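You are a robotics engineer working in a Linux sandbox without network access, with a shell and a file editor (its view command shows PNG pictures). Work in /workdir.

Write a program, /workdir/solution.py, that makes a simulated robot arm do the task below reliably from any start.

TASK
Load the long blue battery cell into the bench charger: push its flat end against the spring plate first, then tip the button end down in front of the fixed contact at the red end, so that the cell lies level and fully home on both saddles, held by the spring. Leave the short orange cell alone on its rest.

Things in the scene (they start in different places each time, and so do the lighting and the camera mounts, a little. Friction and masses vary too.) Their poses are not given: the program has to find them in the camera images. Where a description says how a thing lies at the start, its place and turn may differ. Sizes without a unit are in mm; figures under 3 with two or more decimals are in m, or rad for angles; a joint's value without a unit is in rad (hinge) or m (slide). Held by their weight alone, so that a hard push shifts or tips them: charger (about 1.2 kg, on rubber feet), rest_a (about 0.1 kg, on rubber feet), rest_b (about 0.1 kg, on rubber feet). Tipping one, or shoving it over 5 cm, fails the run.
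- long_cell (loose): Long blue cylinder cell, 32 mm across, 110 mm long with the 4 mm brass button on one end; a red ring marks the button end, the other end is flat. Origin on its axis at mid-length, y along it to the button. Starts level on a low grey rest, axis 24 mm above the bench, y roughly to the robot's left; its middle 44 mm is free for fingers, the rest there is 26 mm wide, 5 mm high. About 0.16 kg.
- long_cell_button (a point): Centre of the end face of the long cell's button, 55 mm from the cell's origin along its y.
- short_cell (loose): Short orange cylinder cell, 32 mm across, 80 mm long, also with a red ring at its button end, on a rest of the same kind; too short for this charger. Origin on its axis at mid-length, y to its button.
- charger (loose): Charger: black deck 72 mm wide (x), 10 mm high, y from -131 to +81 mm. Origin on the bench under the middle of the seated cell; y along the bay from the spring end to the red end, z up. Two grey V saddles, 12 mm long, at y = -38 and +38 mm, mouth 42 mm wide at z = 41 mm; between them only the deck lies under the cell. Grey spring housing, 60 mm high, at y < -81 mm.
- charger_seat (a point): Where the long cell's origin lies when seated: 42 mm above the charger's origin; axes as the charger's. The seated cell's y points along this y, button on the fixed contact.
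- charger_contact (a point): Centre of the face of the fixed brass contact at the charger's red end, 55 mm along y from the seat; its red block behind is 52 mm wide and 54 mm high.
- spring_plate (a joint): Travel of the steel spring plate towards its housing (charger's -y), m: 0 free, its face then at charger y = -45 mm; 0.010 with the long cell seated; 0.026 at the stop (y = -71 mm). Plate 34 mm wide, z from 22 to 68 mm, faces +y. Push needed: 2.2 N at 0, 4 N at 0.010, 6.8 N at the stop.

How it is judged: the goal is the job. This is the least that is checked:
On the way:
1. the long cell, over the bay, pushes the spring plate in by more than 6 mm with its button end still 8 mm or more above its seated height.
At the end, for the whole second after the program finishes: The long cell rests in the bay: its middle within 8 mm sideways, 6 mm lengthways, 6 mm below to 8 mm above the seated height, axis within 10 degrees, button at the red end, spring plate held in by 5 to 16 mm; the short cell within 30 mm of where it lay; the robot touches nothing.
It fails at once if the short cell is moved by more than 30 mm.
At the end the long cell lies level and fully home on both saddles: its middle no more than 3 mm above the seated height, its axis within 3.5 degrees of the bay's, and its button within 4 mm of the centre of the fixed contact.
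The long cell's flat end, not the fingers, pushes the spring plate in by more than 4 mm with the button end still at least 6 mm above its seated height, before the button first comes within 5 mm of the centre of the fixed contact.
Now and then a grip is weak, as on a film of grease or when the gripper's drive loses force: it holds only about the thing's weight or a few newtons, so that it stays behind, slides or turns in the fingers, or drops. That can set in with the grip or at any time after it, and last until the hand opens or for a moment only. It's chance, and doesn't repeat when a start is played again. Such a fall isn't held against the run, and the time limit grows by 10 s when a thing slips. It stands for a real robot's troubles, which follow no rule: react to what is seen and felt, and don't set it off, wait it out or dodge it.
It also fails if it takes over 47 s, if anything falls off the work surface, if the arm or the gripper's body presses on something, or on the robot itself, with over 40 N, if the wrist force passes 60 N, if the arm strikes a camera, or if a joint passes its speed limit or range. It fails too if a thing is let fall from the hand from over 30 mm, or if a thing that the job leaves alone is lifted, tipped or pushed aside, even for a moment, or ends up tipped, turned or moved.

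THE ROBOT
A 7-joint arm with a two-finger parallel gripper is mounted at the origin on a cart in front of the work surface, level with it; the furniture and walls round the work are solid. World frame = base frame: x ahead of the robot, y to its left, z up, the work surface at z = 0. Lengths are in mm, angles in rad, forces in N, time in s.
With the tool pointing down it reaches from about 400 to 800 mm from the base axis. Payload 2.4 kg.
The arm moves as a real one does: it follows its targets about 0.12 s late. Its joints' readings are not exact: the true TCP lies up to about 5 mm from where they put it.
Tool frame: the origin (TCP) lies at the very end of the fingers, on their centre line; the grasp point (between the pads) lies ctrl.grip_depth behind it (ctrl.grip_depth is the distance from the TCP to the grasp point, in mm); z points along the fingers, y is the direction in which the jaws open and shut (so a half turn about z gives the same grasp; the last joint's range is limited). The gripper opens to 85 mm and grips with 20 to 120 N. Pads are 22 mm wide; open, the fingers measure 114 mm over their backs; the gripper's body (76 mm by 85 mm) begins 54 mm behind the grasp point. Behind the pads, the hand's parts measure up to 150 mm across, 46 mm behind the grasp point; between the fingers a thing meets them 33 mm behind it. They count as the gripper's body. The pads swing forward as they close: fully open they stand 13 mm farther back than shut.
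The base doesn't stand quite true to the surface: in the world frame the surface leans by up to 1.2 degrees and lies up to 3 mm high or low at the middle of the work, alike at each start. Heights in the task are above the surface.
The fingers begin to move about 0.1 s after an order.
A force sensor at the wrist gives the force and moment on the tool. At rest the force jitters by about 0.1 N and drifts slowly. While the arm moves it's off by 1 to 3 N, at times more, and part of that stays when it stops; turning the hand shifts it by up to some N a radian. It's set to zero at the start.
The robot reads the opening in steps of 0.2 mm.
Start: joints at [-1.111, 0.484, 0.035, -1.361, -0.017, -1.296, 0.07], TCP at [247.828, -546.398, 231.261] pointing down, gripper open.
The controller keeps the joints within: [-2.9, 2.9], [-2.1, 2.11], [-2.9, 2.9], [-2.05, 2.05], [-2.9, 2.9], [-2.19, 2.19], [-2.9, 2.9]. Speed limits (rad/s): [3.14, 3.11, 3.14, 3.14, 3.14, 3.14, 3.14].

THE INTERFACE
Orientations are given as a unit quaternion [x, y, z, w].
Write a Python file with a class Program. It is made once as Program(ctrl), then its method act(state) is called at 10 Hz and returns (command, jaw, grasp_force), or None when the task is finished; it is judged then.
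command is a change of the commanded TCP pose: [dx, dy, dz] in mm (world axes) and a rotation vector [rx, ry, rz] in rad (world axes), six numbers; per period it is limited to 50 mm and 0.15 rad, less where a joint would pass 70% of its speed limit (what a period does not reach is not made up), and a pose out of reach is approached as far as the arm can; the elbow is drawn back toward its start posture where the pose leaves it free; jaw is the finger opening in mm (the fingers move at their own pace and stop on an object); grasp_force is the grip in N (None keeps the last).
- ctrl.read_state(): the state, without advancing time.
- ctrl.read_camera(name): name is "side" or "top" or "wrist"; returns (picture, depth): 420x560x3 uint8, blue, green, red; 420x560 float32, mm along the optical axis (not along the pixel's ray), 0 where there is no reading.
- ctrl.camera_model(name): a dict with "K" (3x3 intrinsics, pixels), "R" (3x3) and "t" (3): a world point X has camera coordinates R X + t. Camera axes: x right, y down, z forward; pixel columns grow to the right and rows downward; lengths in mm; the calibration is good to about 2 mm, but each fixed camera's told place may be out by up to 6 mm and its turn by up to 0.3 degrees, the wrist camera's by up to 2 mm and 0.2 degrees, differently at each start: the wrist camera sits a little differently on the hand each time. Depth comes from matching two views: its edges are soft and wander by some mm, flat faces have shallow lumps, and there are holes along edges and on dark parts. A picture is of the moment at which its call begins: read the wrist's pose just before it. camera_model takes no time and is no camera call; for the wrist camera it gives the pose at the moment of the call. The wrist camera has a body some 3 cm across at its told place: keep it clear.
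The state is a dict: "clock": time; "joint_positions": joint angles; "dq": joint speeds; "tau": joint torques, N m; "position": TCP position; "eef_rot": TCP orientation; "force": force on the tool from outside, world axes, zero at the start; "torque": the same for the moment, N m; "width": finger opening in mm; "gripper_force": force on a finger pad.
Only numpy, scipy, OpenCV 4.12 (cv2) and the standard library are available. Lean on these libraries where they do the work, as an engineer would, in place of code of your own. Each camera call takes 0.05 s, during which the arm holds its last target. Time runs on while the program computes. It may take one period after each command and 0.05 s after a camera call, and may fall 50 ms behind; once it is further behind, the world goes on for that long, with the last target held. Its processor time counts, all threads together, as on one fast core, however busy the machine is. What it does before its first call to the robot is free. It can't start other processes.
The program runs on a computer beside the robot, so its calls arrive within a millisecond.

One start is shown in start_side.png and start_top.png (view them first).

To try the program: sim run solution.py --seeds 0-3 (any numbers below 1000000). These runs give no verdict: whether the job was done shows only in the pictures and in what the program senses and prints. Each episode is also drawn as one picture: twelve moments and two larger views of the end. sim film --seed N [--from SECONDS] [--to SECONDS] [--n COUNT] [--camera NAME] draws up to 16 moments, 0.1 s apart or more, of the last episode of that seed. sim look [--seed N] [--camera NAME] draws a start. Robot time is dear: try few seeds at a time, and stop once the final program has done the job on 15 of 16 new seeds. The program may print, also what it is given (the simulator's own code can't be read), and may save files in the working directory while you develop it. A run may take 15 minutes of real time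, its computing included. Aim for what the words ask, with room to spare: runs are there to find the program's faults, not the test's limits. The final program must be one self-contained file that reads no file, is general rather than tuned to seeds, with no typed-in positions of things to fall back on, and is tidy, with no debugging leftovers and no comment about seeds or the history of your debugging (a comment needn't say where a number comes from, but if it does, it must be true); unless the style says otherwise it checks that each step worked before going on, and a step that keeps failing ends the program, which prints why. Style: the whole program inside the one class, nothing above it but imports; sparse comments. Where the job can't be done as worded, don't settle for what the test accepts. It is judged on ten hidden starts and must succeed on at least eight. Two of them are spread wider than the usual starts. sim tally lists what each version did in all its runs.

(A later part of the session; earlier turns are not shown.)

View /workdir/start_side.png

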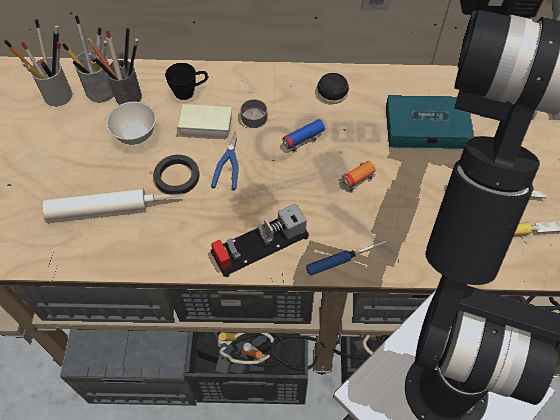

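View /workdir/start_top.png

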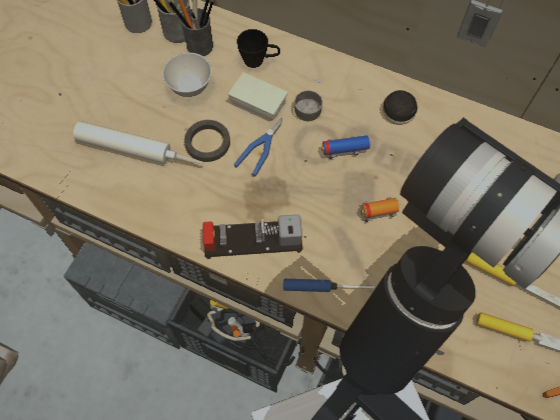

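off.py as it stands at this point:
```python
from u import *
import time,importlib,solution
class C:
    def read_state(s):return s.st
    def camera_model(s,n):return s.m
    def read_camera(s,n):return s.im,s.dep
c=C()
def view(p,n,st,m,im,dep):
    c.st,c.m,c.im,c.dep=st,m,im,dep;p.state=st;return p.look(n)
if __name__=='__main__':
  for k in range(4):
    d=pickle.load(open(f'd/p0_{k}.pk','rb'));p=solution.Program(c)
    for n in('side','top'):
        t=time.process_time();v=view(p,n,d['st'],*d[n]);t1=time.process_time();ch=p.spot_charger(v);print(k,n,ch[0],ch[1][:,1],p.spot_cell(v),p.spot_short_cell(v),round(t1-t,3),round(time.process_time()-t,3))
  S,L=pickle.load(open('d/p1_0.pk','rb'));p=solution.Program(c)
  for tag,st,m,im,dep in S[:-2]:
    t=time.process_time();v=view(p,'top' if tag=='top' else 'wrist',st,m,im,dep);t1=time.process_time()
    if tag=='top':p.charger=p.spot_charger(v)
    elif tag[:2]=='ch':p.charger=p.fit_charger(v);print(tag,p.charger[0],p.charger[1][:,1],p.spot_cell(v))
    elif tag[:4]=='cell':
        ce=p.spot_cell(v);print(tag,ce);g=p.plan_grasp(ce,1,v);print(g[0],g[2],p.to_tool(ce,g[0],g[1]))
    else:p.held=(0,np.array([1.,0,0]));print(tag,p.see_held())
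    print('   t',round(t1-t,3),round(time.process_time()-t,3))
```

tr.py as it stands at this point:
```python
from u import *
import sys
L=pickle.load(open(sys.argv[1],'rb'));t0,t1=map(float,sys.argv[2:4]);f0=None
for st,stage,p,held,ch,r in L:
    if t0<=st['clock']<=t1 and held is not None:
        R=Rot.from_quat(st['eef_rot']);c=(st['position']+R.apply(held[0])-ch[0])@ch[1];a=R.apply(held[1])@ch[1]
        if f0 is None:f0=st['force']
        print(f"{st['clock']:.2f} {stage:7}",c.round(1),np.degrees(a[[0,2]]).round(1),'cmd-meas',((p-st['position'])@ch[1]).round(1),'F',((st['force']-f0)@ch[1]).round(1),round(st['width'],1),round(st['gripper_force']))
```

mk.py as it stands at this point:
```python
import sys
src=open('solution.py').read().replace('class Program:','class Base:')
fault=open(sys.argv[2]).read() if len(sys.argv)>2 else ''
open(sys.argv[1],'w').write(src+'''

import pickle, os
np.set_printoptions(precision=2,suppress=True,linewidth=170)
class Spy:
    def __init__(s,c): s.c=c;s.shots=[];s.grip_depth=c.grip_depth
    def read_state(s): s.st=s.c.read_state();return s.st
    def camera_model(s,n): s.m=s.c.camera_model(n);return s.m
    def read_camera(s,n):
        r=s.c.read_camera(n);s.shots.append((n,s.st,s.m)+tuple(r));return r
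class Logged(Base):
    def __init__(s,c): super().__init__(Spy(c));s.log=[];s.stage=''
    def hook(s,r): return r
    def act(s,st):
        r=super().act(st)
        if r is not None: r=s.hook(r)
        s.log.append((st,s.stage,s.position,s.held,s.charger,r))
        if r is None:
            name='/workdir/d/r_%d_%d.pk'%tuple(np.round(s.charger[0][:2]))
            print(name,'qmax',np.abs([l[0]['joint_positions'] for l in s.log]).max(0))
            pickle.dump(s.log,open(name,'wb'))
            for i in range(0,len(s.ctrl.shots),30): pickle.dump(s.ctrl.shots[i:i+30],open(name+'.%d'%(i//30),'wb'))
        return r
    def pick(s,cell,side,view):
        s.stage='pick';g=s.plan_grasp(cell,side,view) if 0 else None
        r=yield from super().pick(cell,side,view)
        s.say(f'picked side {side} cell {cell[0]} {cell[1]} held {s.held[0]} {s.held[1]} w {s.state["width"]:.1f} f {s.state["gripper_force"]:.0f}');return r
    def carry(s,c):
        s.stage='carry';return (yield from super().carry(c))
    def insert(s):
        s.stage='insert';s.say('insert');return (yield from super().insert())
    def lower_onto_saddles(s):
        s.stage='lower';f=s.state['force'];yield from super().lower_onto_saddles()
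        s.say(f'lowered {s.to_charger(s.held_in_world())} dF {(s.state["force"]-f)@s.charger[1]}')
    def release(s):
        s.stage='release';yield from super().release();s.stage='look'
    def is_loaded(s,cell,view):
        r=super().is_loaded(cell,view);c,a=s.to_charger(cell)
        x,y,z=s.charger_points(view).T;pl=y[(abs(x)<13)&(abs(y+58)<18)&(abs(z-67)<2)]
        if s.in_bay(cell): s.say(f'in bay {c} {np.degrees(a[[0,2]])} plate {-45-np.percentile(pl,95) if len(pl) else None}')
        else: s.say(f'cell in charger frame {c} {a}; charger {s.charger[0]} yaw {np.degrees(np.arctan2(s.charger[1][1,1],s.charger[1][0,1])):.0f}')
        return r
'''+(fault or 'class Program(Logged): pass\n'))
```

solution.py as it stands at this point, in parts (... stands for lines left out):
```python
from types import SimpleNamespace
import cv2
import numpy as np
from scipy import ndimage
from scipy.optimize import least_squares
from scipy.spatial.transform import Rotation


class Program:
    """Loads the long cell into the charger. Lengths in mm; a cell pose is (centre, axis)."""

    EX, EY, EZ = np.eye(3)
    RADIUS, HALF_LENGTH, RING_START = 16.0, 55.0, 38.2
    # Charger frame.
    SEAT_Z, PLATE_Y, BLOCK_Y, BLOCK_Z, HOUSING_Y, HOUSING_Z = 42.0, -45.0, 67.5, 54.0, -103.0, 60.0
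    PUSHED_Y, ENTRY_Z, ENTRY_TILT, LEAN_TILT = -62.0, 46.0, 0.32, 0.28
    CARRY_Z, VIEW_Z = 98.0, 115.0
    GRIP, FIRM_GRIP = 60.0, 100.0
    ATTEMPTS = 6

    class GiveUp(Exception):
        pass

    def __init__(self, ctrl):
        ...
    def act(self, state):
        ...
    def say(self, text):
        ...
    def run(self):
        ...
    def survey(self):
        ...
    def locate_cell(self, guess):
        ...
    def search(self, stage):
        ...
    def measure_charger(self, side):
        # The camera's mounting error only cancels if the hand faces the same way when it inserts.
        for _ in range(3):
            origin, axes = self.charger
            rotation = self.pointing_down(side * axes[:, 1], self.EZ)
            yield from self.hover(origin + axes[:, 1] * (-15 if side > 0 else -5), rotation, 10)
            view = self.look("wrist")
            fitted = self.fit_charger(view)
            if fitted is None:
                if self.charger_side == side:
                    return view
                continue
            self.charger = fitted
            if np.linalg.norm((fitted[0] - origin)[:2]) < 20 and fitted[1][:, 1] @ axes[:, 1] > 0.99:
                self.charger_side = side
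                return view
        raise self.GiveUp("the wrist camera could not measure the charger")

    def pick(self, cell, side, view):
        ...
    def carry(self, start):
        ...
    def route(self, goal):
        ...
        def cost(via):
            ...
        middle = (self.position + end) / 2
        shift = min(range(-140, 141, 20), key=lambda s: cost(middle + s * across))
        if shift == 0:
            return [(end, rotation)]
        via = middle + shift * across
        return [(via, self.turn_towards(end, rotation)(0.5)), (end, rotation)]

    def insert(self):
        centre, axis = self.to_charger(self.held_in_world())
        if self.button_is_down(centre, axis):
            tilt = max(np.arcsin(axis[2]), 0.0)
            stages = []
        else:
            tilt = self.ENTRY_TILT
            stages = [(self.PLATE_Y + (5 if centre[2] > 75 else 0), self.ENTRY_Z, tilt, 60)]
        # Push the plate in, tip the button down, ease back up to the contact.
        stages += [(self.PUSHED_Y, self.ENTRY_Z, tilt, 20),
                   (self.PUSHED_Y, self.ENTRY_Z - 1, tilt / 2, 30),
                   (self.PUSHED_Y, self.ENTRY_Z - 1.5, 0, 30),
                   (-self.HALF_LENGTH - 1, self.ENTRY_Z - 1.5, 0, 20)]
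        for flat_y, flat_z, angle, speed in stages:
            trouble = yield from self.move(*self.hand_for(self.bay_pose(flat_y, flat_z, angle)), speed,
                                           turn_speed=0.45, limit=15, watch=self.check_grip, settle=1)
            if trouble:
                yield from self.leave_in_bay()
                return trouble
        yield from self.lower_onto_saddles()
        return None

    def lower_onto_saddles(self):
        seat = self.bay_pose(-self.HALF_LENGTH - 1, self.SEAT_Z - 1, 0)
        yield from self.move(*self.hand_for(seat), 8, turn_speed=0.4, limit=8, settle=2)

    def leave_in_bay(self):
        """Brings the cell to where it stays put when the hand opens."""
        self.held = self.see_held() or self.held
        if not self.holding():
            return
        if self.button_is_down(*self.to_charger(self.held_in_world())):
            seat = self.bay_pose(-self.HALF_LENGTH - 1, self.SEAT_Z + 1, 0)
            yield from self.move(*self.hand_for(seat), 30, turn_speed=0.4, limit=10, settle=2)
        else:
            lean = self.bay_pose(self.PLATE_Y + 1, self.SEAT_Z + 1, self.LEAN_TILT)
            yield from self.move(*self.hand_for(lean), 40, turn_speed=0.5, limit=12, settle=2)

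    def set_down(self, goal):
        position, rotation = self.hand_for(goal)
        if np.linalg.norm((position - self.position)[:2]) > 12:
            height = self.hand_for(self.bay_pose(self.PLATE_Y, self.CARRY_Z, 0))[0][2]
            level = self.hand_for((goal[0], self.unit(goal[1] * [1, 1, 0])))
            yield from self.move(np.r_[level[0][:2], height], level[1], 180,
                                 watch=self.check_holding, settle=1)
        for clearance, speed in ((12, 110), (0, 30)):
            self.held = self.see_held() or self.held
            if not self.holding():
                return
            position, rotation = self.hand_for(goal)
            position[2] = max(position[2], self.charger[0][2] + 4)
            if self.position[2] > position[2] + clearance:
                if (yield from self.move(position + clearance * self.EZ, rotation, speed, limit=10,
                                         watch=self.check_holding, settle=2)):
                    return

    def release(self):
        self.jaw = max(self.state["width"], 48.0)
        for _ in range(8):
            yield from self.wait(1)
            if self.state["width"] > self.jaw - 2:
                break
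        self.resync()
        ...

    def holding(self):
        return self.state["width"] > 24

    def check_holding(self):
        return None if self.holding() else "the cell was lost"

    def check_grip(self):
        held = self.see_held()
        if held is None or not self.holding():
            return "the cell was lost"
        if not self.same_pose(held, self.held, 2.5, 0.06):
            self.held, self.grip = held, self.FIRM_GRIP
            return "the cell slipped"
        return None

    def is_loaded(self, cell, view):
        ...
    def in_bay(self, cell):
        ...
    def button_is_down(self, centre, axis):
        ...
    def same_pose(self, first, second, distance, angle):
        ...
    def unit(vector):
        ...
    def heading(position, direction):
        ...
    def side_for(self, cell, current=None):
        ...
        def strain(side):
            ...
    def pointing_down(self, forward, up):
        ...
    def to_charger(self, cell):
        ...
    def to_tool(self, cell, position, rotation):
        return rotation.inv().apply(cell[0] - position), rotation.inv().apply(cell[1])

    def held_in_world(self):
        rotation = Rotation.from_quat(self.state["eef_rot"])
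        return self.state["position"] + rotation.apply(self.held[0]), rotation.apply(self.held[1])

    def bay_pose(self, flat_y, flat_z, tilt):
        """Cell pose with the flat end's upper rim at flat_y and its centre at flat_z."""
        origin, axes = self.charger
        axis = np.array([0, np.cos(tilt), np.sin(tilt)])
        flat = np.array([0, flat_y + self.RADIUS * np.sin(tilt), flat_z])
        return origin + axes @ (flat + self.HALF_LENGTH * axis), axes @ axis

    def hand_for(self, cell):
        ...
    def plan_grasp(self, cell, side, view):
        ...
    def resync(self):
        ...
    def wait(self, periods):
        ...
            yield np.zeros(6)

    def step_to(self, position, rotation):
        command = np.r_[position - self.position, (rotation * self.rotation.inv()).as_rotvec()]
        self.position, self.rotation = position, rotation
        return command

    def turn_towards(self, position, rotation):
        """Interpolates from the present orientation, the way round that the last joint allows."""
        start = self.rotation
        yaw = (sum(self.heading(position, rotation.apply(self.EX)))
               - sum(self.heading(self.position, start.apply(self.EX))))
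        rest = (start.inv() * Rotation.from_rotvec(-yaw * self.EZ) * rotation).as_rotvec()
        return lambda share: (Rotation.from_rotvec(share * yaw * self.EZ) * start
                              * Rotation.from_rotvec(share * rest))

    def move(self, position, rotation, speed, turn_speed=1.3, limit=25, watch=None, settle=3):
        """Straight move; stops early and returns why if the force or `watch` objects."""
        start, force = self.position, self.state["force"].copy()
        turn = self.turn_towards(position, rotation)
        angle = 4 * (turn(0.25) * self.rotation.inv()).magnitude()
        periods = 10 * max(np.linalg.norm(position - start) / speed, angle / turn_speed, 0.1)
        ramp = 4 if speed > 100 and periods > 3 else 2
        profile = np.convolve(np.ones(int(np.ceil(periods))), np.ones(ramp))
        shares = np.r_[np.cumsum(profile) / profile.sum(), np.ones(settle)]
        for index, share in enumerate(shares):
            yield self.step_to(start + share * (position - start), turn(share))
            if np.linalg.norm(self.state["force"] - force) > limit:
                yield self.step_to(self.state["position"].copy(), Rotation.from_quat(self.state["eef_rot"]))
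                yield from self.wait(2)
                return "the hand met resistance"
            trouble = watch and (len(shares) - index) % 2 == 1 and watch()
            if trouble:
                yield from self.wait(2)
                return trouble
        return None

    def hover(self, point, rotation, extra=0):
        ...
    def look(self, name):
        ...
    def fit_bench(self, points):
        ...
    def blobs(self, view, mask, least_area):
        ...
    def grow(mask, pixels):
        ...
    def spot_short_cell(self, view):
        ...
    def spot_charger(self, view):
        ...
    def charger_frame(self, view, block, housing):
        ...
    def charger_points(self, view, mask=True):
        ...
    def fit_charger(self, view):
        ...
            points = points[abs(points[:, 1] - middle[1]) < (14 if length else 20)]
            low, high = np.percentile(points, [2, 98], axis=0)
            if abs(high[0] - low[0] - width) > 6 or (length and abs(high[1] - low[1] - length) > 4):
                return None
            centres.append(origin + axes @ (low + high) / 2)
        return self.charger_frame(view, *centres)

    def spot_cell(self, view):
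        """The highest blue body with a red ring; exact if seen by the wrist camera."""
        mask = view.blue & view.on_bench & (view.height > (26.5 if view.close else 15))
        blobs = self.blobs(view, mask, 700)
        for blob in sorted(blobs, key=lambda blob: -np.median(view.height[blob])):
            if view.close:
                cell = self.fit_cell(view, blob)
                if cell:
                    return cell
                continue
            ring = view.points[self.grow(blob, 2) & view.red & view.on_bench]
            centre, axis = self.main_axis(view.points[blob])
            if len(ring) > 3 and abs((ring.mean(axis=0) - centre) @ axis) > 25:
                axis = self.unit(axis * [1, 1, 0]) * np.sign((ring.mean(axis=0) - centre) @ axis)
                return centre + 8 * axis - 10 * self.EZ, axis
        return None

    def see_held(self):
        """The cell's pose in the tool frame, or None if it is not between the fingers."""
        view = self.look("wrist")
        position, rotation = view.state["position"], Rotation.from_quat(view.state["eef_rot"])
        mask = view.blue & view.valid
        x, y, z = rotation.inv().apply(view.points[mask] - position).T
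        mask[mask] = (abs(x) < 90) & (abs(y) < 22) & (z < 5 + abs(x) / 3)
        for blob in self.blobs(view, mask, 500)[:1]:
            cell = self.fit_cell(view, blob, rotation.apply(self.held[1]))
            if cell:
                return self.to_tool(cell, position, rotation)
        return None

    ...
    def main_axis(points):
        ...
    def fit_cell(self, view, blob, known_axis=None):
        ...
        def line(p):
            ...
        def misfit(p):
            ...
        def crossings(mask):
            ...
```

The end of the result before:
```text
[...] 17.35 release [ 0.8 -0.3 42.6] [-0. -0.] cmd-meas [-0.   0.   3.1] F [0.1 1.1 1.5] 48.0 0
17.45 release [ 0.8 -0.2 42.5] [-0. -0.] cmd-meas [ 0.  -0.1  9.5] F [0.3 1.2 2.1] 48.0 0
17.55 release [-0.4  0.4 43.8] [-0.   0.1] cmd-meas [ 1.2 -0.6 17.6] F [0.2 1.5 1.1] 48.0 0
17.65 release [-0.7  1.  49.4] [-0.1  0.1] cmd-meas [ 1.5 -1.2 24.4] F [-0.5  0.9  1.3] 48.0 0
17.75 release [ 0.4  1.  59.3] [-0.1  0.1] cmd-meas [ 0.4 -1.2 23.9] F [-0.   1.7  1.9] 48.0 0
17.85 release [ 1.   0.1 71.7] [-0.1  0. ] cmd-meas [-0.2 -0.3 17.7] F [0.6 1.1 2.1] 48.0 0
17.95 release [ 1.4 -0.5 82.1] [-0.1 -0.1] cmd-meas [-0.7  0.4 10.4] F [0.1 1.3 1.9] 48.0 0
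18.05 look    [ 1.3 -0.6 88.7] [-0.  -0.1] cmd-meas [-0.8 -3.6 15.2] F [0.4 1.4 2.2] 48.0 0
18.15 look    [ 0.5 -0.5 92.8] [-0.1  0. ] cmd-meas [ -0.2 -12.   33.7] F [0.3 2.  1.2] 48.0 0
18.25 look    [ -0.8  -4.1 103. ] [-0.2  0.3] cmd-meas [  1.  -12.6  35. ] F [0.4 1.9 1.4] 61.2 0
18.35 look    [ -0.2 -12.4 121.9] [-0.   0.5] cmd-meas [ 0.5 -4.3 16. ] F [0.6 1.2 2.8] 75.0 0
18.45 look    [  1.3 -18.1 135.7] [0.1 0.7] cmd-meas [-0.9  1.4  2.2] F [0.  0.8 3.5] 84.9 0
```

```bash
cd /workdir; cat > sh.py <<'E'
from off import *
import sys,glob
def load(name):
    L=pickle.load(open(name,'rb'));S=[]
    for f in sorted(glob.glob(name+'.*')):S+=pickle.load(open(f,'rb'))
    return L,S
if __name__=='__main__':
  L,S=load(sys.argv[1]);t0,t1=map(float,sys.argv[2:4]);p=solution.Program(c);ims=[]
  for s in S:
    t=s[1]['clock']
    if t0<=t<=t1 and s[0]=='wrist':
        l=[l for l in L if l[0]['clock']<=t][-1];p.held,p.charger=l[3],l[4]
        v=view(p,*s);h=p.see_held() if p.held else None
        Q=p.charger_points(v,v.red&(abs(v.height-54)<2));Q=Q[Q[:,1]>52]
        lo,hi=np.percentile(Q,[2,98],axis=0) if len(Q)>50 else (0,0)
        if h: p.held=h
        print(round(t,2),h,'cell',p.to_charger(p.held_in_world())[0] if h else None,'block',(lo+hi)/2,hi-lo)
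        im=s[3].copy();cv2.putText(im,f'{t:.2f}',(150,40),0,.7,(0,255,0),2);ims.append(im[20:320,140:420])
  ims=ims[::max(1,-(-len(ims)//18))];ims+=[ims[0]*0]*(-len(ims)%6)
  cv2.imwrite('m.png',np.vstack([np.hstack(ims[i:i+6]) for i in range(0,len(ims),6)]))
E
python3 sh.py d/r_506_-62.pk 13.5 19;python3 tr.py d/r_506_-62.pk 20.5 24.6
```

View /workdir/m.png

```text
13.7 (array([  0.256,  -2.408, -13.242]), array([ 1.   , -0.001, -0.002])) cell [ 0.957 -1.111 64.526] block [-0.801 65.859 52.708] [46.421 19.193  3.061]
13.95 (array([  0.261,  -2.351, -13.265]), array([ 1.   ,  0.002, -0.001])) cell [ 0.989 -4.279 64.518] block [-0.777 65.844 52.692] [46.291 18.697  3.104]
14.2 (array([  0.247,  -2.263, -13.223]), array([1.   , 0.003, 0.003])) cell [ 1.052 -6.505 62.748] block [-0.803 65.836 52.718] [46.317 18.785  3.082]
14.45 (array([  0.254,  -2.308, -13.286]), array([1.   , 0.   , 0.004])) cell [ 0.724 -6.463 58.197] block [-0.65  66.358 52.946] [46.293 19.317  3.091]
14.7 (array([  0.205,  -2.31 , -13.249]), array([1.   , 0.003, 0.005])) cell [ 0.622 -5.627 54.831] block [-0.666 66.73  53.156] [46.399 19.312  3.082]
14.95 (array([  0.172,  -2.337, -13.193]), array([ 1.   , -0.001,  0.006])) cell [ 0.86  -7.091 53.142] block [-0.705 66.796 53.218] [46.379 19.473  3.093]
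15.2 (array([  0.199,  -2.315, -13.254]), array([ 1.   , -0.   ,  0.006])) cell [ 0.797 -7.763 49.011] block [-0.519 67.279 53.389] [46.673 19.302  3.023]
15.45 (array([  0.276,  -2.289, -13.278]), array([ 1.,  0., -0.])) cell [ 1.188 -7.873 46.53 ] block [-0.236 61.399 53.517] [46.873 17.867  3.002]
15.7 (array([  0.276,  -2.271, -13.286]), array([ 1.   , -0.001, -0.001])) cell [ 1.21  -6.952 45.899] block [-0.257 61.244 53.534] [46.857 17.697  3.   ]
15.95 (array([  0.175,  -2.302, -13.269]), array([ 1.   ,  0.002, -0.006])) cell [ 1.055 -6.286 45.613] block [-0.35  61.375 53.512] [46.725 17.832  2.96 ]
16.2 (array([  0.266,  -2.289, -13.317]), array([ 1.   ,  0.002, -0.007])) cell [ 0.501 -3.285 45.683] block [-0.92  63.635 53.455] [46.594 19.496  3.104]
18.65 None cell None block [ 0.005 67.49  53.993] [46.591 18.721  3.127]
18.9 None cell None block [ 0.149 67.695 53.969] [46.573 18.732  3.16 ]
20.55 pick    [ 1.3  1.4 43.4] [0.3 0.2] cmd-meas [ 0.4 -0.2  0.7] F [0. 0. 0.] 58.0 0
20.65 pick    [ 1.3  1.4 43.4] [0.3 0.2] cmd-meas [ 0.4 -0.3  0.7] F [-0.  -0.  -0.1] 44.8 0
20.75 pick    [ 1.3  1.4 43.4] [0.3 0.2] cmd-meas [ 0.4 -0.2  0.7] F [-0.3 -0.   1.5] 30.4 58
20.85 insert  [ 1.3  1.5 43.6] [0.2 0. ] cmd-meas [ 0.3 -1.1  0.9] F [-0.6  0.   1.3] 30.2 59
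21.00 insert  [ 1.3  1.5 43.6] [0.1 0.1] cmd-meas [-0.  -2.7  1.2] F [-0.6 -0.2  1.6] 30.2 59
21.15 insert  [ 1.2  1.3 43.6] [0.1 0.1] cmd-meas [-0.2 -4.2  1.6] F [ 0.2  4.1 -1. ] 30.2 59
21.25 insert  [ 1.1  0.4 43.7] [0.1 0.1] cmd-meas [-0.4 -4.9  1.8] F [ 0.5  4.3 -2.4] 30.2 59
21.40 insert  [ 0.5 -2.1 44.4] [0.1 0.1] cmd-meas [-0.2 -4.1  1.4] F [ 0.2  4.7 -2.2] 30.2 59
21.50 insert  [ 0.2 -3.7 44.8] [0.  0.1] cmd-meas [-0.1 -3.3  1.2] F [ 0.2  5.2 -2.4] 30.2 59
21.65 insert  [-0.2 -5.7 45.4] [0.  0.1] cmd-meas [ 0.2 -1.3  0.7] F [ 0.6  5.4 -2.3] 30.2 59
21.75 insert  [-0.4 -6.3 45.4] [0.  0.2] cmd-meas [ 0.5 -0.7  0.1] F [ 0.1  4.8 -2.4] 30.2 59
21.90 insert  [-0.5 -6.7 45.5] [0.  0.2] cmd-meas [ 0.5 -0.4 -0.5] F [-0.5  4.5 -2.1] 30.2 59
22.05 insert  [-0.2 -6.8 45.5] [0.  0.1] cmd-meas [ 0.2 -0.3 -0.5] F [-0.9  4.3 -1.6] 30.2 59
22.15 insert  [ 0.1 -6.9 45.5] [0.  0.1] cmd-meas [-0.1 -0.1 -0.7] F [-1.   4.5 -1.4] 30.2 59
22.30 insert  [ 0.2 -6.9 45.2] [0.  0.1] cmd-meas [-0.2 -0.1 -0.7] F [-0.4  4.4 -0.3] 30.2 59
22.45 insert  [ 0.2 -6.9 44.6] [0.  0.1] cmd-meas [-0.2 -0.1 -0.1] F [-0.1  4.4 -0.4] 30.2 59
22.55 insert  [ 0.2 -7.  44.3] [0.  0.1] cmd-meas [-0.2  0.7  0.2] F [ 0.3  4.4 -0.3] 30.2 59
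22.70 insert  [-0.1 -6.8 44.1] [0.  0.1] cmd-meas [0.1 2.  0.4] F [ 0.4  4.3 -0.6] 30.2 60
22.80 insert  [-0.2 -6.2 43.9] [0.  0.1] cmd-meas [0.2 2.9 0.6] F [ 0.4  4.3 -0.4] 30.2 60
22.95 insert  [-0.5 -5.  43.6] [0.  0.1] cmd-meas [0.5 3.2 0.9] F [0.4 1.1 0.2] 30.2 60
23.05 insert  [-0.5 -4.8 43.5] [ 0.1 -0. ] cmd-meas [0.5 3.9 1. ] F [ 0.2 -3.9 -1.5] 30.2 60
23.20 insert  [-0.8 -3.6 43.7] [ 0.2 -0. ] cmd-meas [0.8 2.6 0.8] F [ 0.8 -4.  -3.5] 30.2 59
23.30 lower   [-0.9 -2.6 43.7] [ 0.1 -0. ] cmd-meas [0.9 1.6 0.4] F [ 0.2 -3.7 -3.9] 30.2 60
23.45 lower   [-0.8 -2.1 43.8] [ 0.1 -0. ] cmd-meas [ 0.8  1.1 -0.4] F [-0.6 -3.7 -4.2] 30.2 60
23.55 lower   [-0.8 -2.  43.8] [ 0.1 -0. ] cmd-meas [ 0.8  1.  -1.1] F [-0.9 -4.  -3.7] 30.2 60
23.65 lower   [-0.8 -1.8 43.8] [0.1 0. ] cmd-meas [ 0.8  0.9 -1.8] F [-1.2 -4.1 -3.1] 30.2 60
23.75 lower   [-0.6 -1.7 43.6] [0.1 0. ] cmd-meas [ 0.6  0.7 -2.2] F [-2.5 -4.8  0.4] 30.2 60
23.85 lower   [-0.3 -1.7 43. ] [0.1 0. ] cmd-meas [ 0.3  0.7 -2. ] F [-1.7 -5.2  1.7] 30.2 60
23.95 lower   [-0.2 -1.7 42.5] [0.1 0. ] cmd-meas [0. 0. 0.] F [-2.7 -3.9  9. ] 30.2 61
24.05 lower   [-0.2 -1.7 42.4] [0.1 0. ] cmd-meas [-0.  -0.   0.1] F [-3.2 -4.  10. ] 30.2 61
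24.15 lower   [-0.1 -1.7 42.5] [0.1 0. ] cmd-meas [-0. -0.  0.] F [-3.3 -4.8 10. ] 30.2 61
24.25 release [-0.2 -1.7 42.4] [0.1 0. ] cmd-meas [ 0.  -0.   0.1] F [-2.8 -5.   9.7] 30.2 61
24.35 release [-0.2 -1.7 42.4] [0.1 0. ] cmd-meas [0. 0. 0.] F [-2.9 -5.   9.9] 30.2 61
24.45 release [ 0.2 -0.3 42.2] [0.1 0.2] cmd-meas [-0.4 -1.4  0.3] F [0.1 0.2 0.2] 43.5 0
24.55 release [ 0.2 -0.2 42.2] [0.1 0.2] cmd-meas [-0.  -0.   3.1] F [-0.2  0.1 -0.3] 48.0 0
```

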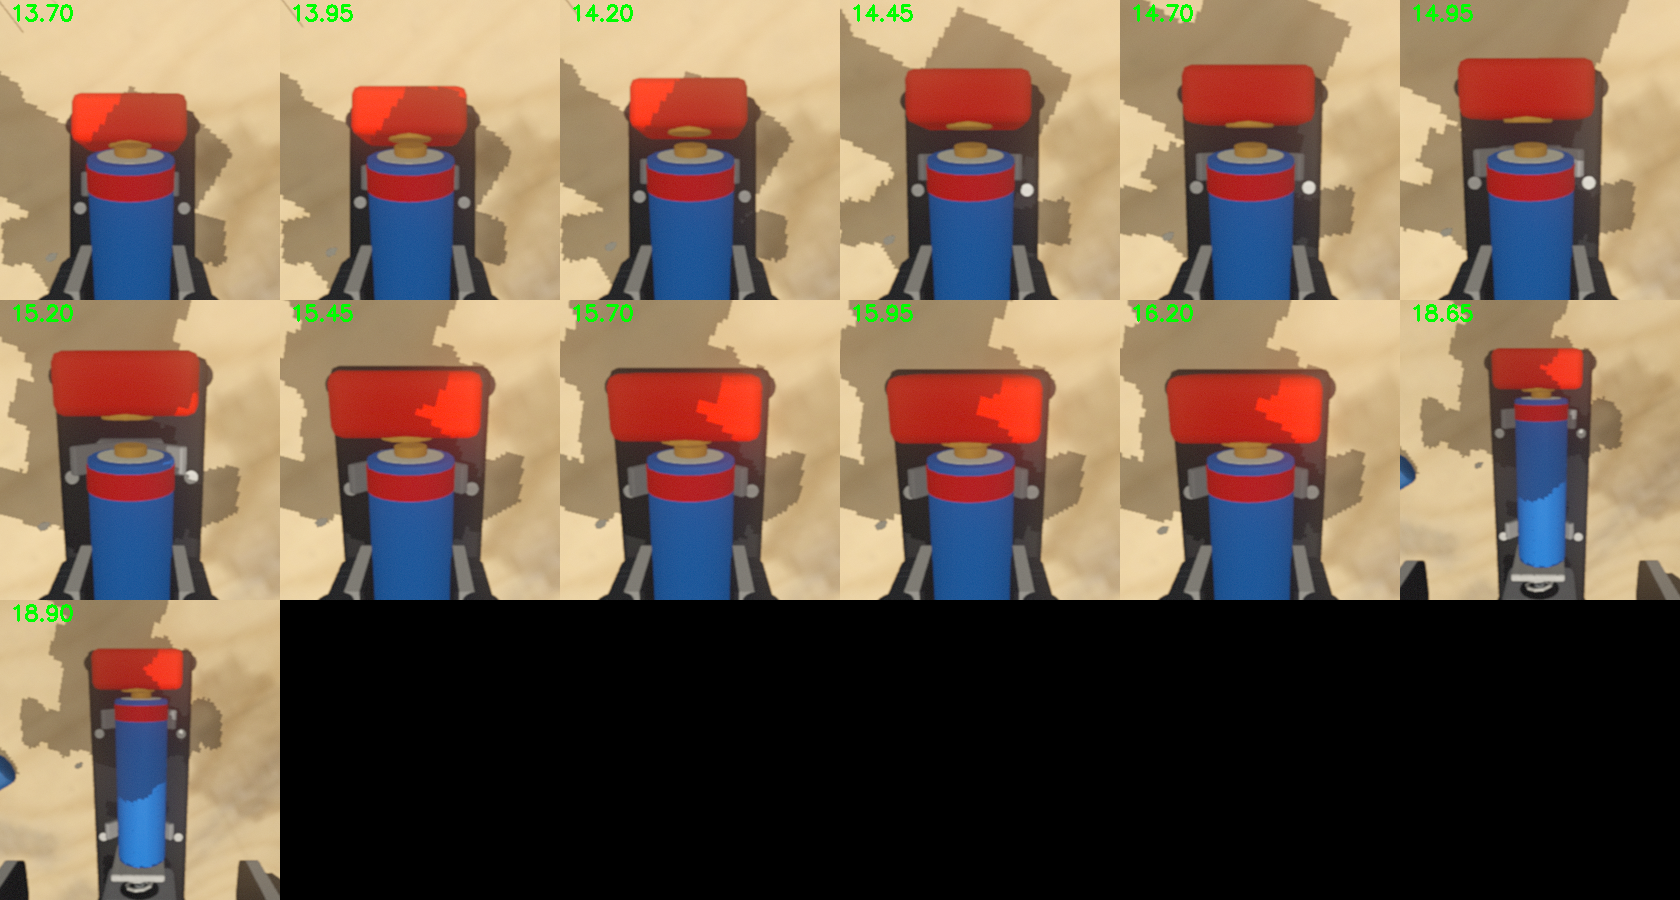

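```bash
cd /workdir; python3 - <<'E'
s=open('solution.py').read()
def rep(a,b):
    global s
    assert s.count(a)==1,a
    s=s.replace(a,b)
rep("16.0, 55.0, 38.2","16.0, 55.0, 39.0")
rep("""    SEAT_Z, PLATE_Y, BLOCK_Y, BLOCK_Z, HOUSING_Y, HOUSING_Z = 42.0, -45.0, 67.5, 54.0, -103.0, 60.0
    PUSHED_Y, ENTRY_Z, ENTRY_TILT, LEAN_TILT = -62.0, 46.0, 0.32, 0.28
""","""    SEAT_Z, PLATE_Y = 42.0, -45.0
    BLOCK_Y, BLOCK_EDGE, BLOCK_Z = 67.3, 76.6, 54.0
    HOUSING_Y, HOUSING_EDGE, HOUSING_Z = -103.0, -82.5, 60.0
    PUSHED_Y, CLEAR_Y, ENTRY_TILT, LEAN_TILT = -59.5, -57.5, 0.29, 0.28
""")
a=s.index("    def insert(self):");b=s.index("    def leave_in_bay")
s=s[:a]+'''    def insert(self):
        centre, axis = self.to_charger(self.held_in_world())
        if self.button_is_down(centre, axis):
            flat_y, flat_z, tilt = self.flat_end_y(), self.SEAT_Z + 4, max(np.arcsin(axis[2]), 0.0)
        else:
            flat_y, flat_z, tilt = self.PLATE_Y + (5 if centre[2] > 75 else 0), 50.0, self.ENTRY_TILT
        self.bay_aim = np.array([flat_y, flat_z, tilt])
        trouble = yield from self.move(*self.hand_for(self.bay_pose(*self.bay_aim)), 60, turn_speed=0.45,
                                       limit=15, watch=self.check_grip, settle=1)
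        self.aims, self.trim = [self.position] * 2, np.zeros(3)
        # The flat end sinks all the while, so its drag on the plate helps to hold the charger down.
        trouble = trouble or (yield from self.glide(self.PUSHED_Y, flat_z - 1.5, tilt, 12))
        for _ in range(4):
            trouble = trouble or (yield from self.glide(self.PUSHED_Y, self.bay_aim[1] - 0.3, tilt, 2))
            if self.flat_end_y() < self.CLEAR_Y:
                break
        else:
            trouble = trouble or "the spring plate did not go in far enough"
        trouble = trouble or (yield from self.glide(self.PUSHED_Y, self.SEAT_Z + 2.5, 0, 2 + int(35 * tilt)))
        trouble = trouble or (yield from self.glide(-self.HALF_LENGTH - 1.5, self.SEAT_Z + 2, 0, 4))
        if trouble:
            yield from self.leave_in_bay()
        else:
            yield from self.lower_onto_saddles()
        return trouble

    def glide(self, flat_y, flat_z, tilt, periods):
        """Steers the held cell in the bay, following the charger, which the spring can shift."""
        force = self.state["force"].copy()
        for index, aim in enumerate(np.linspace(self.bay_aim, [flat_y, flat_z, tilt], periods + 1)[1:]):
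            self.bay_aim = aim
            position, rotation = self.hand_for(self.bay_pose(*aim))
            lagging = (self.aims[-2] + self.aims[-1]) / 2 - self.state["position"]
            sideways = self.charger[1][:, 0]
            self.trim = np.clip(self.trim + 0.25 * (lagging @ sideways) * sideways, -2.5, 2.5)
            self.aims.append(position)
            yield self.step_to(position + self.trim, rotation)
            if np.linalg.norm(self.state["force"] - force) > 15:
                yield from self.halt()
                return "the cell met resistance in the bay"
            if (periods - index) % 2 == 1:
                view = self.look("wrist")
                self.track_charger(view)
                trouble = self.check_grip(view)
                if trouble:
                    return trouble
        return None

    def lower_onto_saddles(self):
        up = self.charger[1][:, 2]
        force = self.state["force"] @ up
        for _ in range(13):
            yield self.step_to(self.position - 0.6 * up, self.rotation)
            if self.state["force"] @ up - force > 6:
                yield from self.halt()
                return

'''+s[b:]
rep("""    def check_grip(self):
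        held = self.see_held()
""","""    def check_grip(self, view=None):
        held = self.see_held(view)
""")
rep("""    def see_held(self):
        \"\"\"The cell's pose in the tool frame, or None if it is not between the fingers.\"\"\"
        view = self.look("wrist")
""","""    def see_held(self, view=None):
        \"\"\"The cell's pose in the tool frame, or None if it is not between the fingers.\"\"\"
        view = view or self.look("wrist")
""")
rep("""                yield self.step_to(self.state["position"].copy(), Rotation.from_quat(self.state["eef_rot"]))
                yield from self.wait(2)
""","""                yield from self.halt()
""")
rep("""    def turn_towards(""","""    def halt(self):
        yield self.step_to(self.state["position"].copy(), Rotation.from_quat(self.state["eef_rot"]))
        yield from self.wait(1)

    def turn_towards(""")
rep("""    def bay_pose(""","""    def flat_end_y(self):
        centre, axis = self.to_charger(self.held_in_world())
        return centre[1] - self.HALF_LENGTH * axis[1] - self.RADIUS * axis[2]

    def bay_pose(""")
rep("""    def spot_cell(""","""    def track_charger(self, view):
        \"\"\"Follows the red block, or the housing, whichever the camera sees past the held cell.\"\"\"
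        if self.charger_side > 0:
            points, edge, top = self.charger_points(view, view.red), self.BLOCK_EDGE, self.BLOCK_Z
        else:
            points, edge, top = self.charger_points(view, view.grey), self.HOUSING_EDGE, self.HOUSING_Z
        points = points[(abs(points[:, 0]) < 35) & (abs(points[:, 1] - edge + 10) < 14)]
        points = points[abs(points[:, 2] - top) < 4]
        if len(points) < 300:
            return
        level = np.median(points[:, 2])
        low, high = np.percentile(points[abs(points[:, 2] - level) < 1.7], [2, 98], axis=0)
        if abs(high[0] - low[0] - 46) < 4:
            origin, axes = self.charger
            self.charger = origin + axes @ [(low[0] + high[0]) / 2, high[1] - edge, level - top], axes
        if np.linalg.norm((self.charger[0] - self.charger_start)[:2]) > 35:
            raise self.GiveUp("the charger slides away before the spring gives")

    def spot_cell(""")
rep("""                self.charger_side = side
                return view""","""                if self.charger_side is None:
                    self.charger_start = fitted[0]
                self.charger_side = side
                return view""")
open('solution.py','w').write(s)
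s=open('mk.py').read()
rep("""    def lower_onto""","""    def glide(s,*a):
        if a[3]==12: s.o0=s.charger[0];s.f0=s.state['force']
        r=yield from super().glide(*a)
        s.gl=getattr(s,'gl',[])+[f'[{s.flat_end_y():.1f} slid {((s.charger[0]-s.o0)@s.charger[1]).round(1)} Fy {(s.state["force"]-s.f0)@s.charger[1][:,1]:.1f}]']
        if r or a[3]==4 and a[0]>-57: s.say(' '.join(s.gl));s.gl=[]
        return r
    def lower_onto""")
rep("s.say(f'lowered {s.to_charger(s.held_in_world())}","s.say(f'lowered {s.to_charger(s.held_in_world())[0]}")
open('mk.py','w').write(s)
E
rm d/r_*; python3 mk.py t.py; sim run t.py --seeds 1,3,4,5
```

```text
seed 1: ran (20.2 s)
  peaks (forces smoothed over 0.04 s; joint_speed as a share of its limit): {'wrist_N': 12.46, 'joint_speed': 0.33}
  printed:
      4.8 s  cell in charger frame [  77.61 -261.06   22.91] [-0.08  1.   -0.  ]; charger [505.33 -54.72   4.05] yaw 105
      6.8 s  picked side 1 cell [ 647.74 -286.25   32.67] [-0.34  0.94 -0.02] held [  0.34  -2.45 -13.23] [ 1. -0. -0.] w 30.2 f 59
     11.1 s  insert
     15.9 s  [-57.3 slid [-0.7 -0.9 -1.1] Fy 4.3] [-59.2 slid [-0.8 -1.1 -1.1] Fy 4.8] [-60.0 slid [0.2 1.6 0.7] Fy 0.1] [-57.5 slid [0.1 1.9 0.7] Fy -0.2]
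     17.0 s  lowered [-0.18 -1.6  41.67] dF [-0.65 -0.73  6.31]
     18.9 s  in bay [-0.25  0.35 41.88] [-0.05  0.03] plate 9.72081385330003
     18.9 s  the cell is seated and held by the spring
    /workdir/d/r_505_-55.pk qmax [1.11 0.89 0.43 1.91 0.25 1.3  2.25]
seed 3: ran (19.5 s)
  peaks (forces smoothed over 0.04 s; joint_speed as a share of its limit): {'wrist_N': 12.05, 'joint_speed': 0.24}
  printed:
      4.7 s  cell in charger frame [  38.97 -254.48   24.03] [ 0.06  1.   -0.  ]; charger [493.3   10.27   3.64] yaw 93
      6.7 s  picked side 1 cell [ 542.91 -242.03   30.81] [ 0.01  1.   -0.01] held [ -0.14  -0.99 -14.53] [1. 0. 0.] w 30.2 f 59
     10.7 s  insert
     15.6 s  [-57.1 slid [-0.4 -1.5 -0.7] Fy 4.4] [-59.2 slid [-0.4 -1.8 -0.7] Fy 5.0] [-60.0 slid [-0.1  2.3  0.3] Fy -0.8] [-57.9 slid [-0.1  2.7  0.3] Fy -0.7]
     16.3 s  lowered [-0.17 -2.06 41.72] dF [-2.35  0.3  12.8 ]
     18.1 s  in bay [-0.22  0.64 41.99] [0.1  0.17] plate 9.378270751355124
     18.1 s  the cell is seated and held by the spring
    /workdir/d/r_493_10.pk qmax [1.11 0.7  0.42 1.97 0.32 1.3  1.92]
seed 4: ran (19.1 s)
  peaks (forces smoothed over 0.04 s; joint_speed as a share of its limit): {'wrist_N': 14.55, 'joint_speed': 0.52}
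  printed:
      4.5 s  cell in charger frame [-119.4  -135.41   25.01] [-0.61  0.79 -0.  ]; charger [561.43 -32.75   2.12] yaw 90
      6.8 s  picked side 1 cell [ 440.36 -166.97   25.44] [-0.6   0.8  -0.02] held [  0.79  -0.87 -14.51] [ 1.   -0.01 -0.  ] w 30.4 f 59
     10.2 s  insert
     15.1 s  [-57.2 slid [-0.5 -1.  -0.2] Fy 4.3] [-59.3 slid [-0.5 -0.9 -0.2] Fy 4.9] [-59.9 slid [0.1 1.3 0.2] Fy 0.1] [-58.7 slid [0.1 1.5 0.2] Fy -0.6]
     15.9 s  lowered [ 0.12 -0.77 41.81] dF [-5.42  0.53 13.24]
     17.8 s  in bay [-0.04  0.16 42.14] [-0.03 -0.01] plate 10.038646747983918
     17.8 s  the cell is seated and held by the spring
    /workdir/d/r_561_-33.pk qmax [1.11 0.64 0.46 1.99 0.29 1.3  2.49]
seed 5: ran (22.7 s)
  peaks (forces smoothed over 0.04 s; joint_speed as a share of its limit): {'wrist_N': 8.98, 'joint_speed': 0.23}
  printed:
      5.1 s  cell in charger frame [-155.25 -501.7    27.74] [ 0.21  0.98 -0.01]; charger [594.75 114.77   2.9 ] yaw 82
      7.3 s  picked side 1 cell [ 372.59 -361.26   27.61] [ 0.34  0.94 -0.01] held [  0.05  -0.6  -14.6 ] [ 1.    0.01 -0.  ] w 30.2 f 59
     13.8 s  insert
     18.8 s  [-57.6 slid [ 0.1 -1.3 -0.1] Fy 4.4] [-59.6 slid [ 0.1 -1.6 -0.1] Fy 4.9] [-60.2 slid [-0.4  1.7 -0.4] Fy 0.5] [-58.5 slid [-0.4  1.8 -0.5] Fy 0.1]
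     19.5 s  lowered [ 0.01 -1.81 42.07] dF [-2.96 -0.94  8.05]
     21.4 s  in bay [-0.26  0.12 42.08] [ 0.13 -0.2 ] plate 9.841112532476274
     21.4 s  the cell is seated and held by the spring
    /workdir/d/r_595_115.pk qmax [1.11 0.7  0.5  1.91 0.26 1.3  1.95]
seed 1 drawn, picture: /workdir/pics/film_12_1.png
seed 3 drawn, picture: /workdir/pics/film_12_3.png
seed 4 drawn, picture: /workdir/pics/film_12_4.png
seed 5 drawn, picture: /workdir/pics/film_12_5.png
4 run
```

```bash
cd /workdir; cat > a3.py <<'E'
from sh import *
L,S=load('d/r_493_10.pk');p=solution.Program(c)
ch=[l[4] for l in L if l[1]=='pick'][0]
for s in S:
    t=s[1]['clock']
    if t>10.5 and s[0]=='wrist':
        v=view(p,*s);o=(v.eye-ch[0])@ch[1];d=v.rays[v.red]@ch[1];Q=o+d*((54-o[2])/d[:,2])[:,None]
        p.charger=ch;P=p.charger_points(v,v.red);P=P[(abs(P[:,2]-54)<2.5)&(P[:,1]>55)&(abs(P[:,0])<35)]
        Q=Q[(Q[:,1]>55)&(abs(Q[:,0])<24)&(abs(Q[:,0])>18)]
        l=[l for l in L if l[0]['clock']<=t][-1]
        print(round(t,2),'eye',o.round(0),'colour edge',np.percentile(Q[:,1],99).round(1),'depth',np.percentile(P[:,1],[2,98]).round(1),np.median(P[:,2]).round(1),'tracked',((l[4][0]-ch[0])@ch[1]).round(1),(s[1]['force']@ch[1]).round(1))
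E
python3 a3.py
```

```text
10.65 eye [  5.  96. 227.] colour edge 81.5 depth [59.9 78.2] 53.9 tracked [0. 0. 0.] [-1.5 -0.6 -2.9]
10.8 eye [  5.  96. 227.] colour edge 81.8 depth [60.5 78.2] 53.9 tracked [0. 0. 0.] [-1.2  0.1 -2.2]
11.05 eye [  5.  89. 226.] colour edge 80.1 depth [61.9 77.8] 53.9 tracked [0. 0. 0.] [-1.4 -0.5 -2. ]
11.3 eye [  5.  77. 222.] colour edge 78.3 depth [60. 77.] 53.7 tracked [0. 0. 0.] [-1.3 -1.  -2.8]
11.55 eye [  4.  66. 216.] colour edge 76.6 depth [58.5 76.3] 53.5 tracked [0. 0. 0.] [-1.2 -0.7 -2. ]
11.8 eye [  4.  57. 212.] colour edge 76.1 depth [57.9 75.8] 53.4 tracked [0. 0. 0.] [-1.4 -0.8 -2.8]
12.05 eye [  5.  56. 212.] colour edge 76.3 depth [57.7 75.8] 53.3 tracked [-0.5 -0.8 -0.7] [-1.2 -0.7 -2.5]
12.3 eye [  4.  52. 211.] colour edge 76.1 depth [57.8 75.4] 53.4 tracked [-0.6 -1.2 -0.7] [-1.4 -0.8 -2.2]
12.55 eye [  4.  49. 211.] colour edge 75.8 depth [57.9 75.4] 53.5 tracked [-0.4 -1.2 -0.6] [-1.   1.8 -2.1]
12.8 eye [  4.  45. 210.] colour edge 75.7 depth [57.3 75.3] 53.4 tracked [-0.5 -1.3 -0.6] [-1.2  2.4 -1.6]
13.05 eye [  4.  41. 210.] colour edge 75.6 depth [56.2 75.2] 53.4 tracked [-0.5 -1.4 -0.7] [-0.9  3.1 -1.7]
13.3 eye [  4.  38. 210.] colour edge 75.5 depth [56.2 75.1] 53.3 tracked [-0.4 -1.5 -0.7] [-1.5  3.5 -1.7]
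13.55 eye [  4.  36. 209.] colour edge 75.4 depth [56.  74.8] 53.3 tracked [-0.4 -1.8 -0.7] [-1.5  4.1 -1.5]
13.8 eye [  5.  38. 207.] colour edge 75.7 depth [56.2 74.9] 53.4 tracked [-0.3 -1.7 -0.7] [-2.3  3.8 -1.7]
14.05 eye [  4.  46. 202.] colour edge 76.0 depth [56.5 75.5] 53.5 tracked [-0.3 -1.2 -0.6] [-1.5  4.4 -1.1]
14.3 eye [  4.  53. 196.] colour edge 76.6 depth [56.8 75.9] 53.5 tracked [-0.6 -0.7 -0.5] [-0.1  4.2 -1.7]
14.55 eye [  4.  59. 190.] colour edge 76.9 depth [57.1 76.4] 53.6 tracked [-0.4 -0.3 -0.5] [-0.9  4.  -1.6]
14.8 eye [  4.  66. 183.] colour edge 77.4 depth [57.4 76.8] 53.6 tracked [-0.6  0.  -0.4] [-1.5  3.5 -1.4]
15.05 eye [  4.  72. 177.] colour edge 78.0 depth [57.9 77.2] 53.6 tracked [-0.5  0.5 -0.4] [-2.3  3.4 -1.6]
15.3 eye [  4.  77. 173.] colour edge 78.6 depth [58.1 77.5] 53.6 tracked [-0.5  0.8 -0.4] [-1.7  3.7 -1.6]
15.55 eye [  4.  78. 173.] colour edge 78.8 depth [58.2 77.6] 53.6 tracked [-0.5  1.  -0.4] [-1.9  3.4 -2.5]
17.9 eye [ 10.  63. 269.] colour edge 77.5 depth [57.8 76.5] 53.8 tracked [ 0.1 -0.2 -0.2] [-1.2 -0.8 -0.4]
18.15 eye [ 10.  63. 269.] colour edge 77.5 depth [58.3 76.5] 53.8 tracked [ 0.1 -0.2 -0.2] [-0.9 -1.1 -0.2]
```

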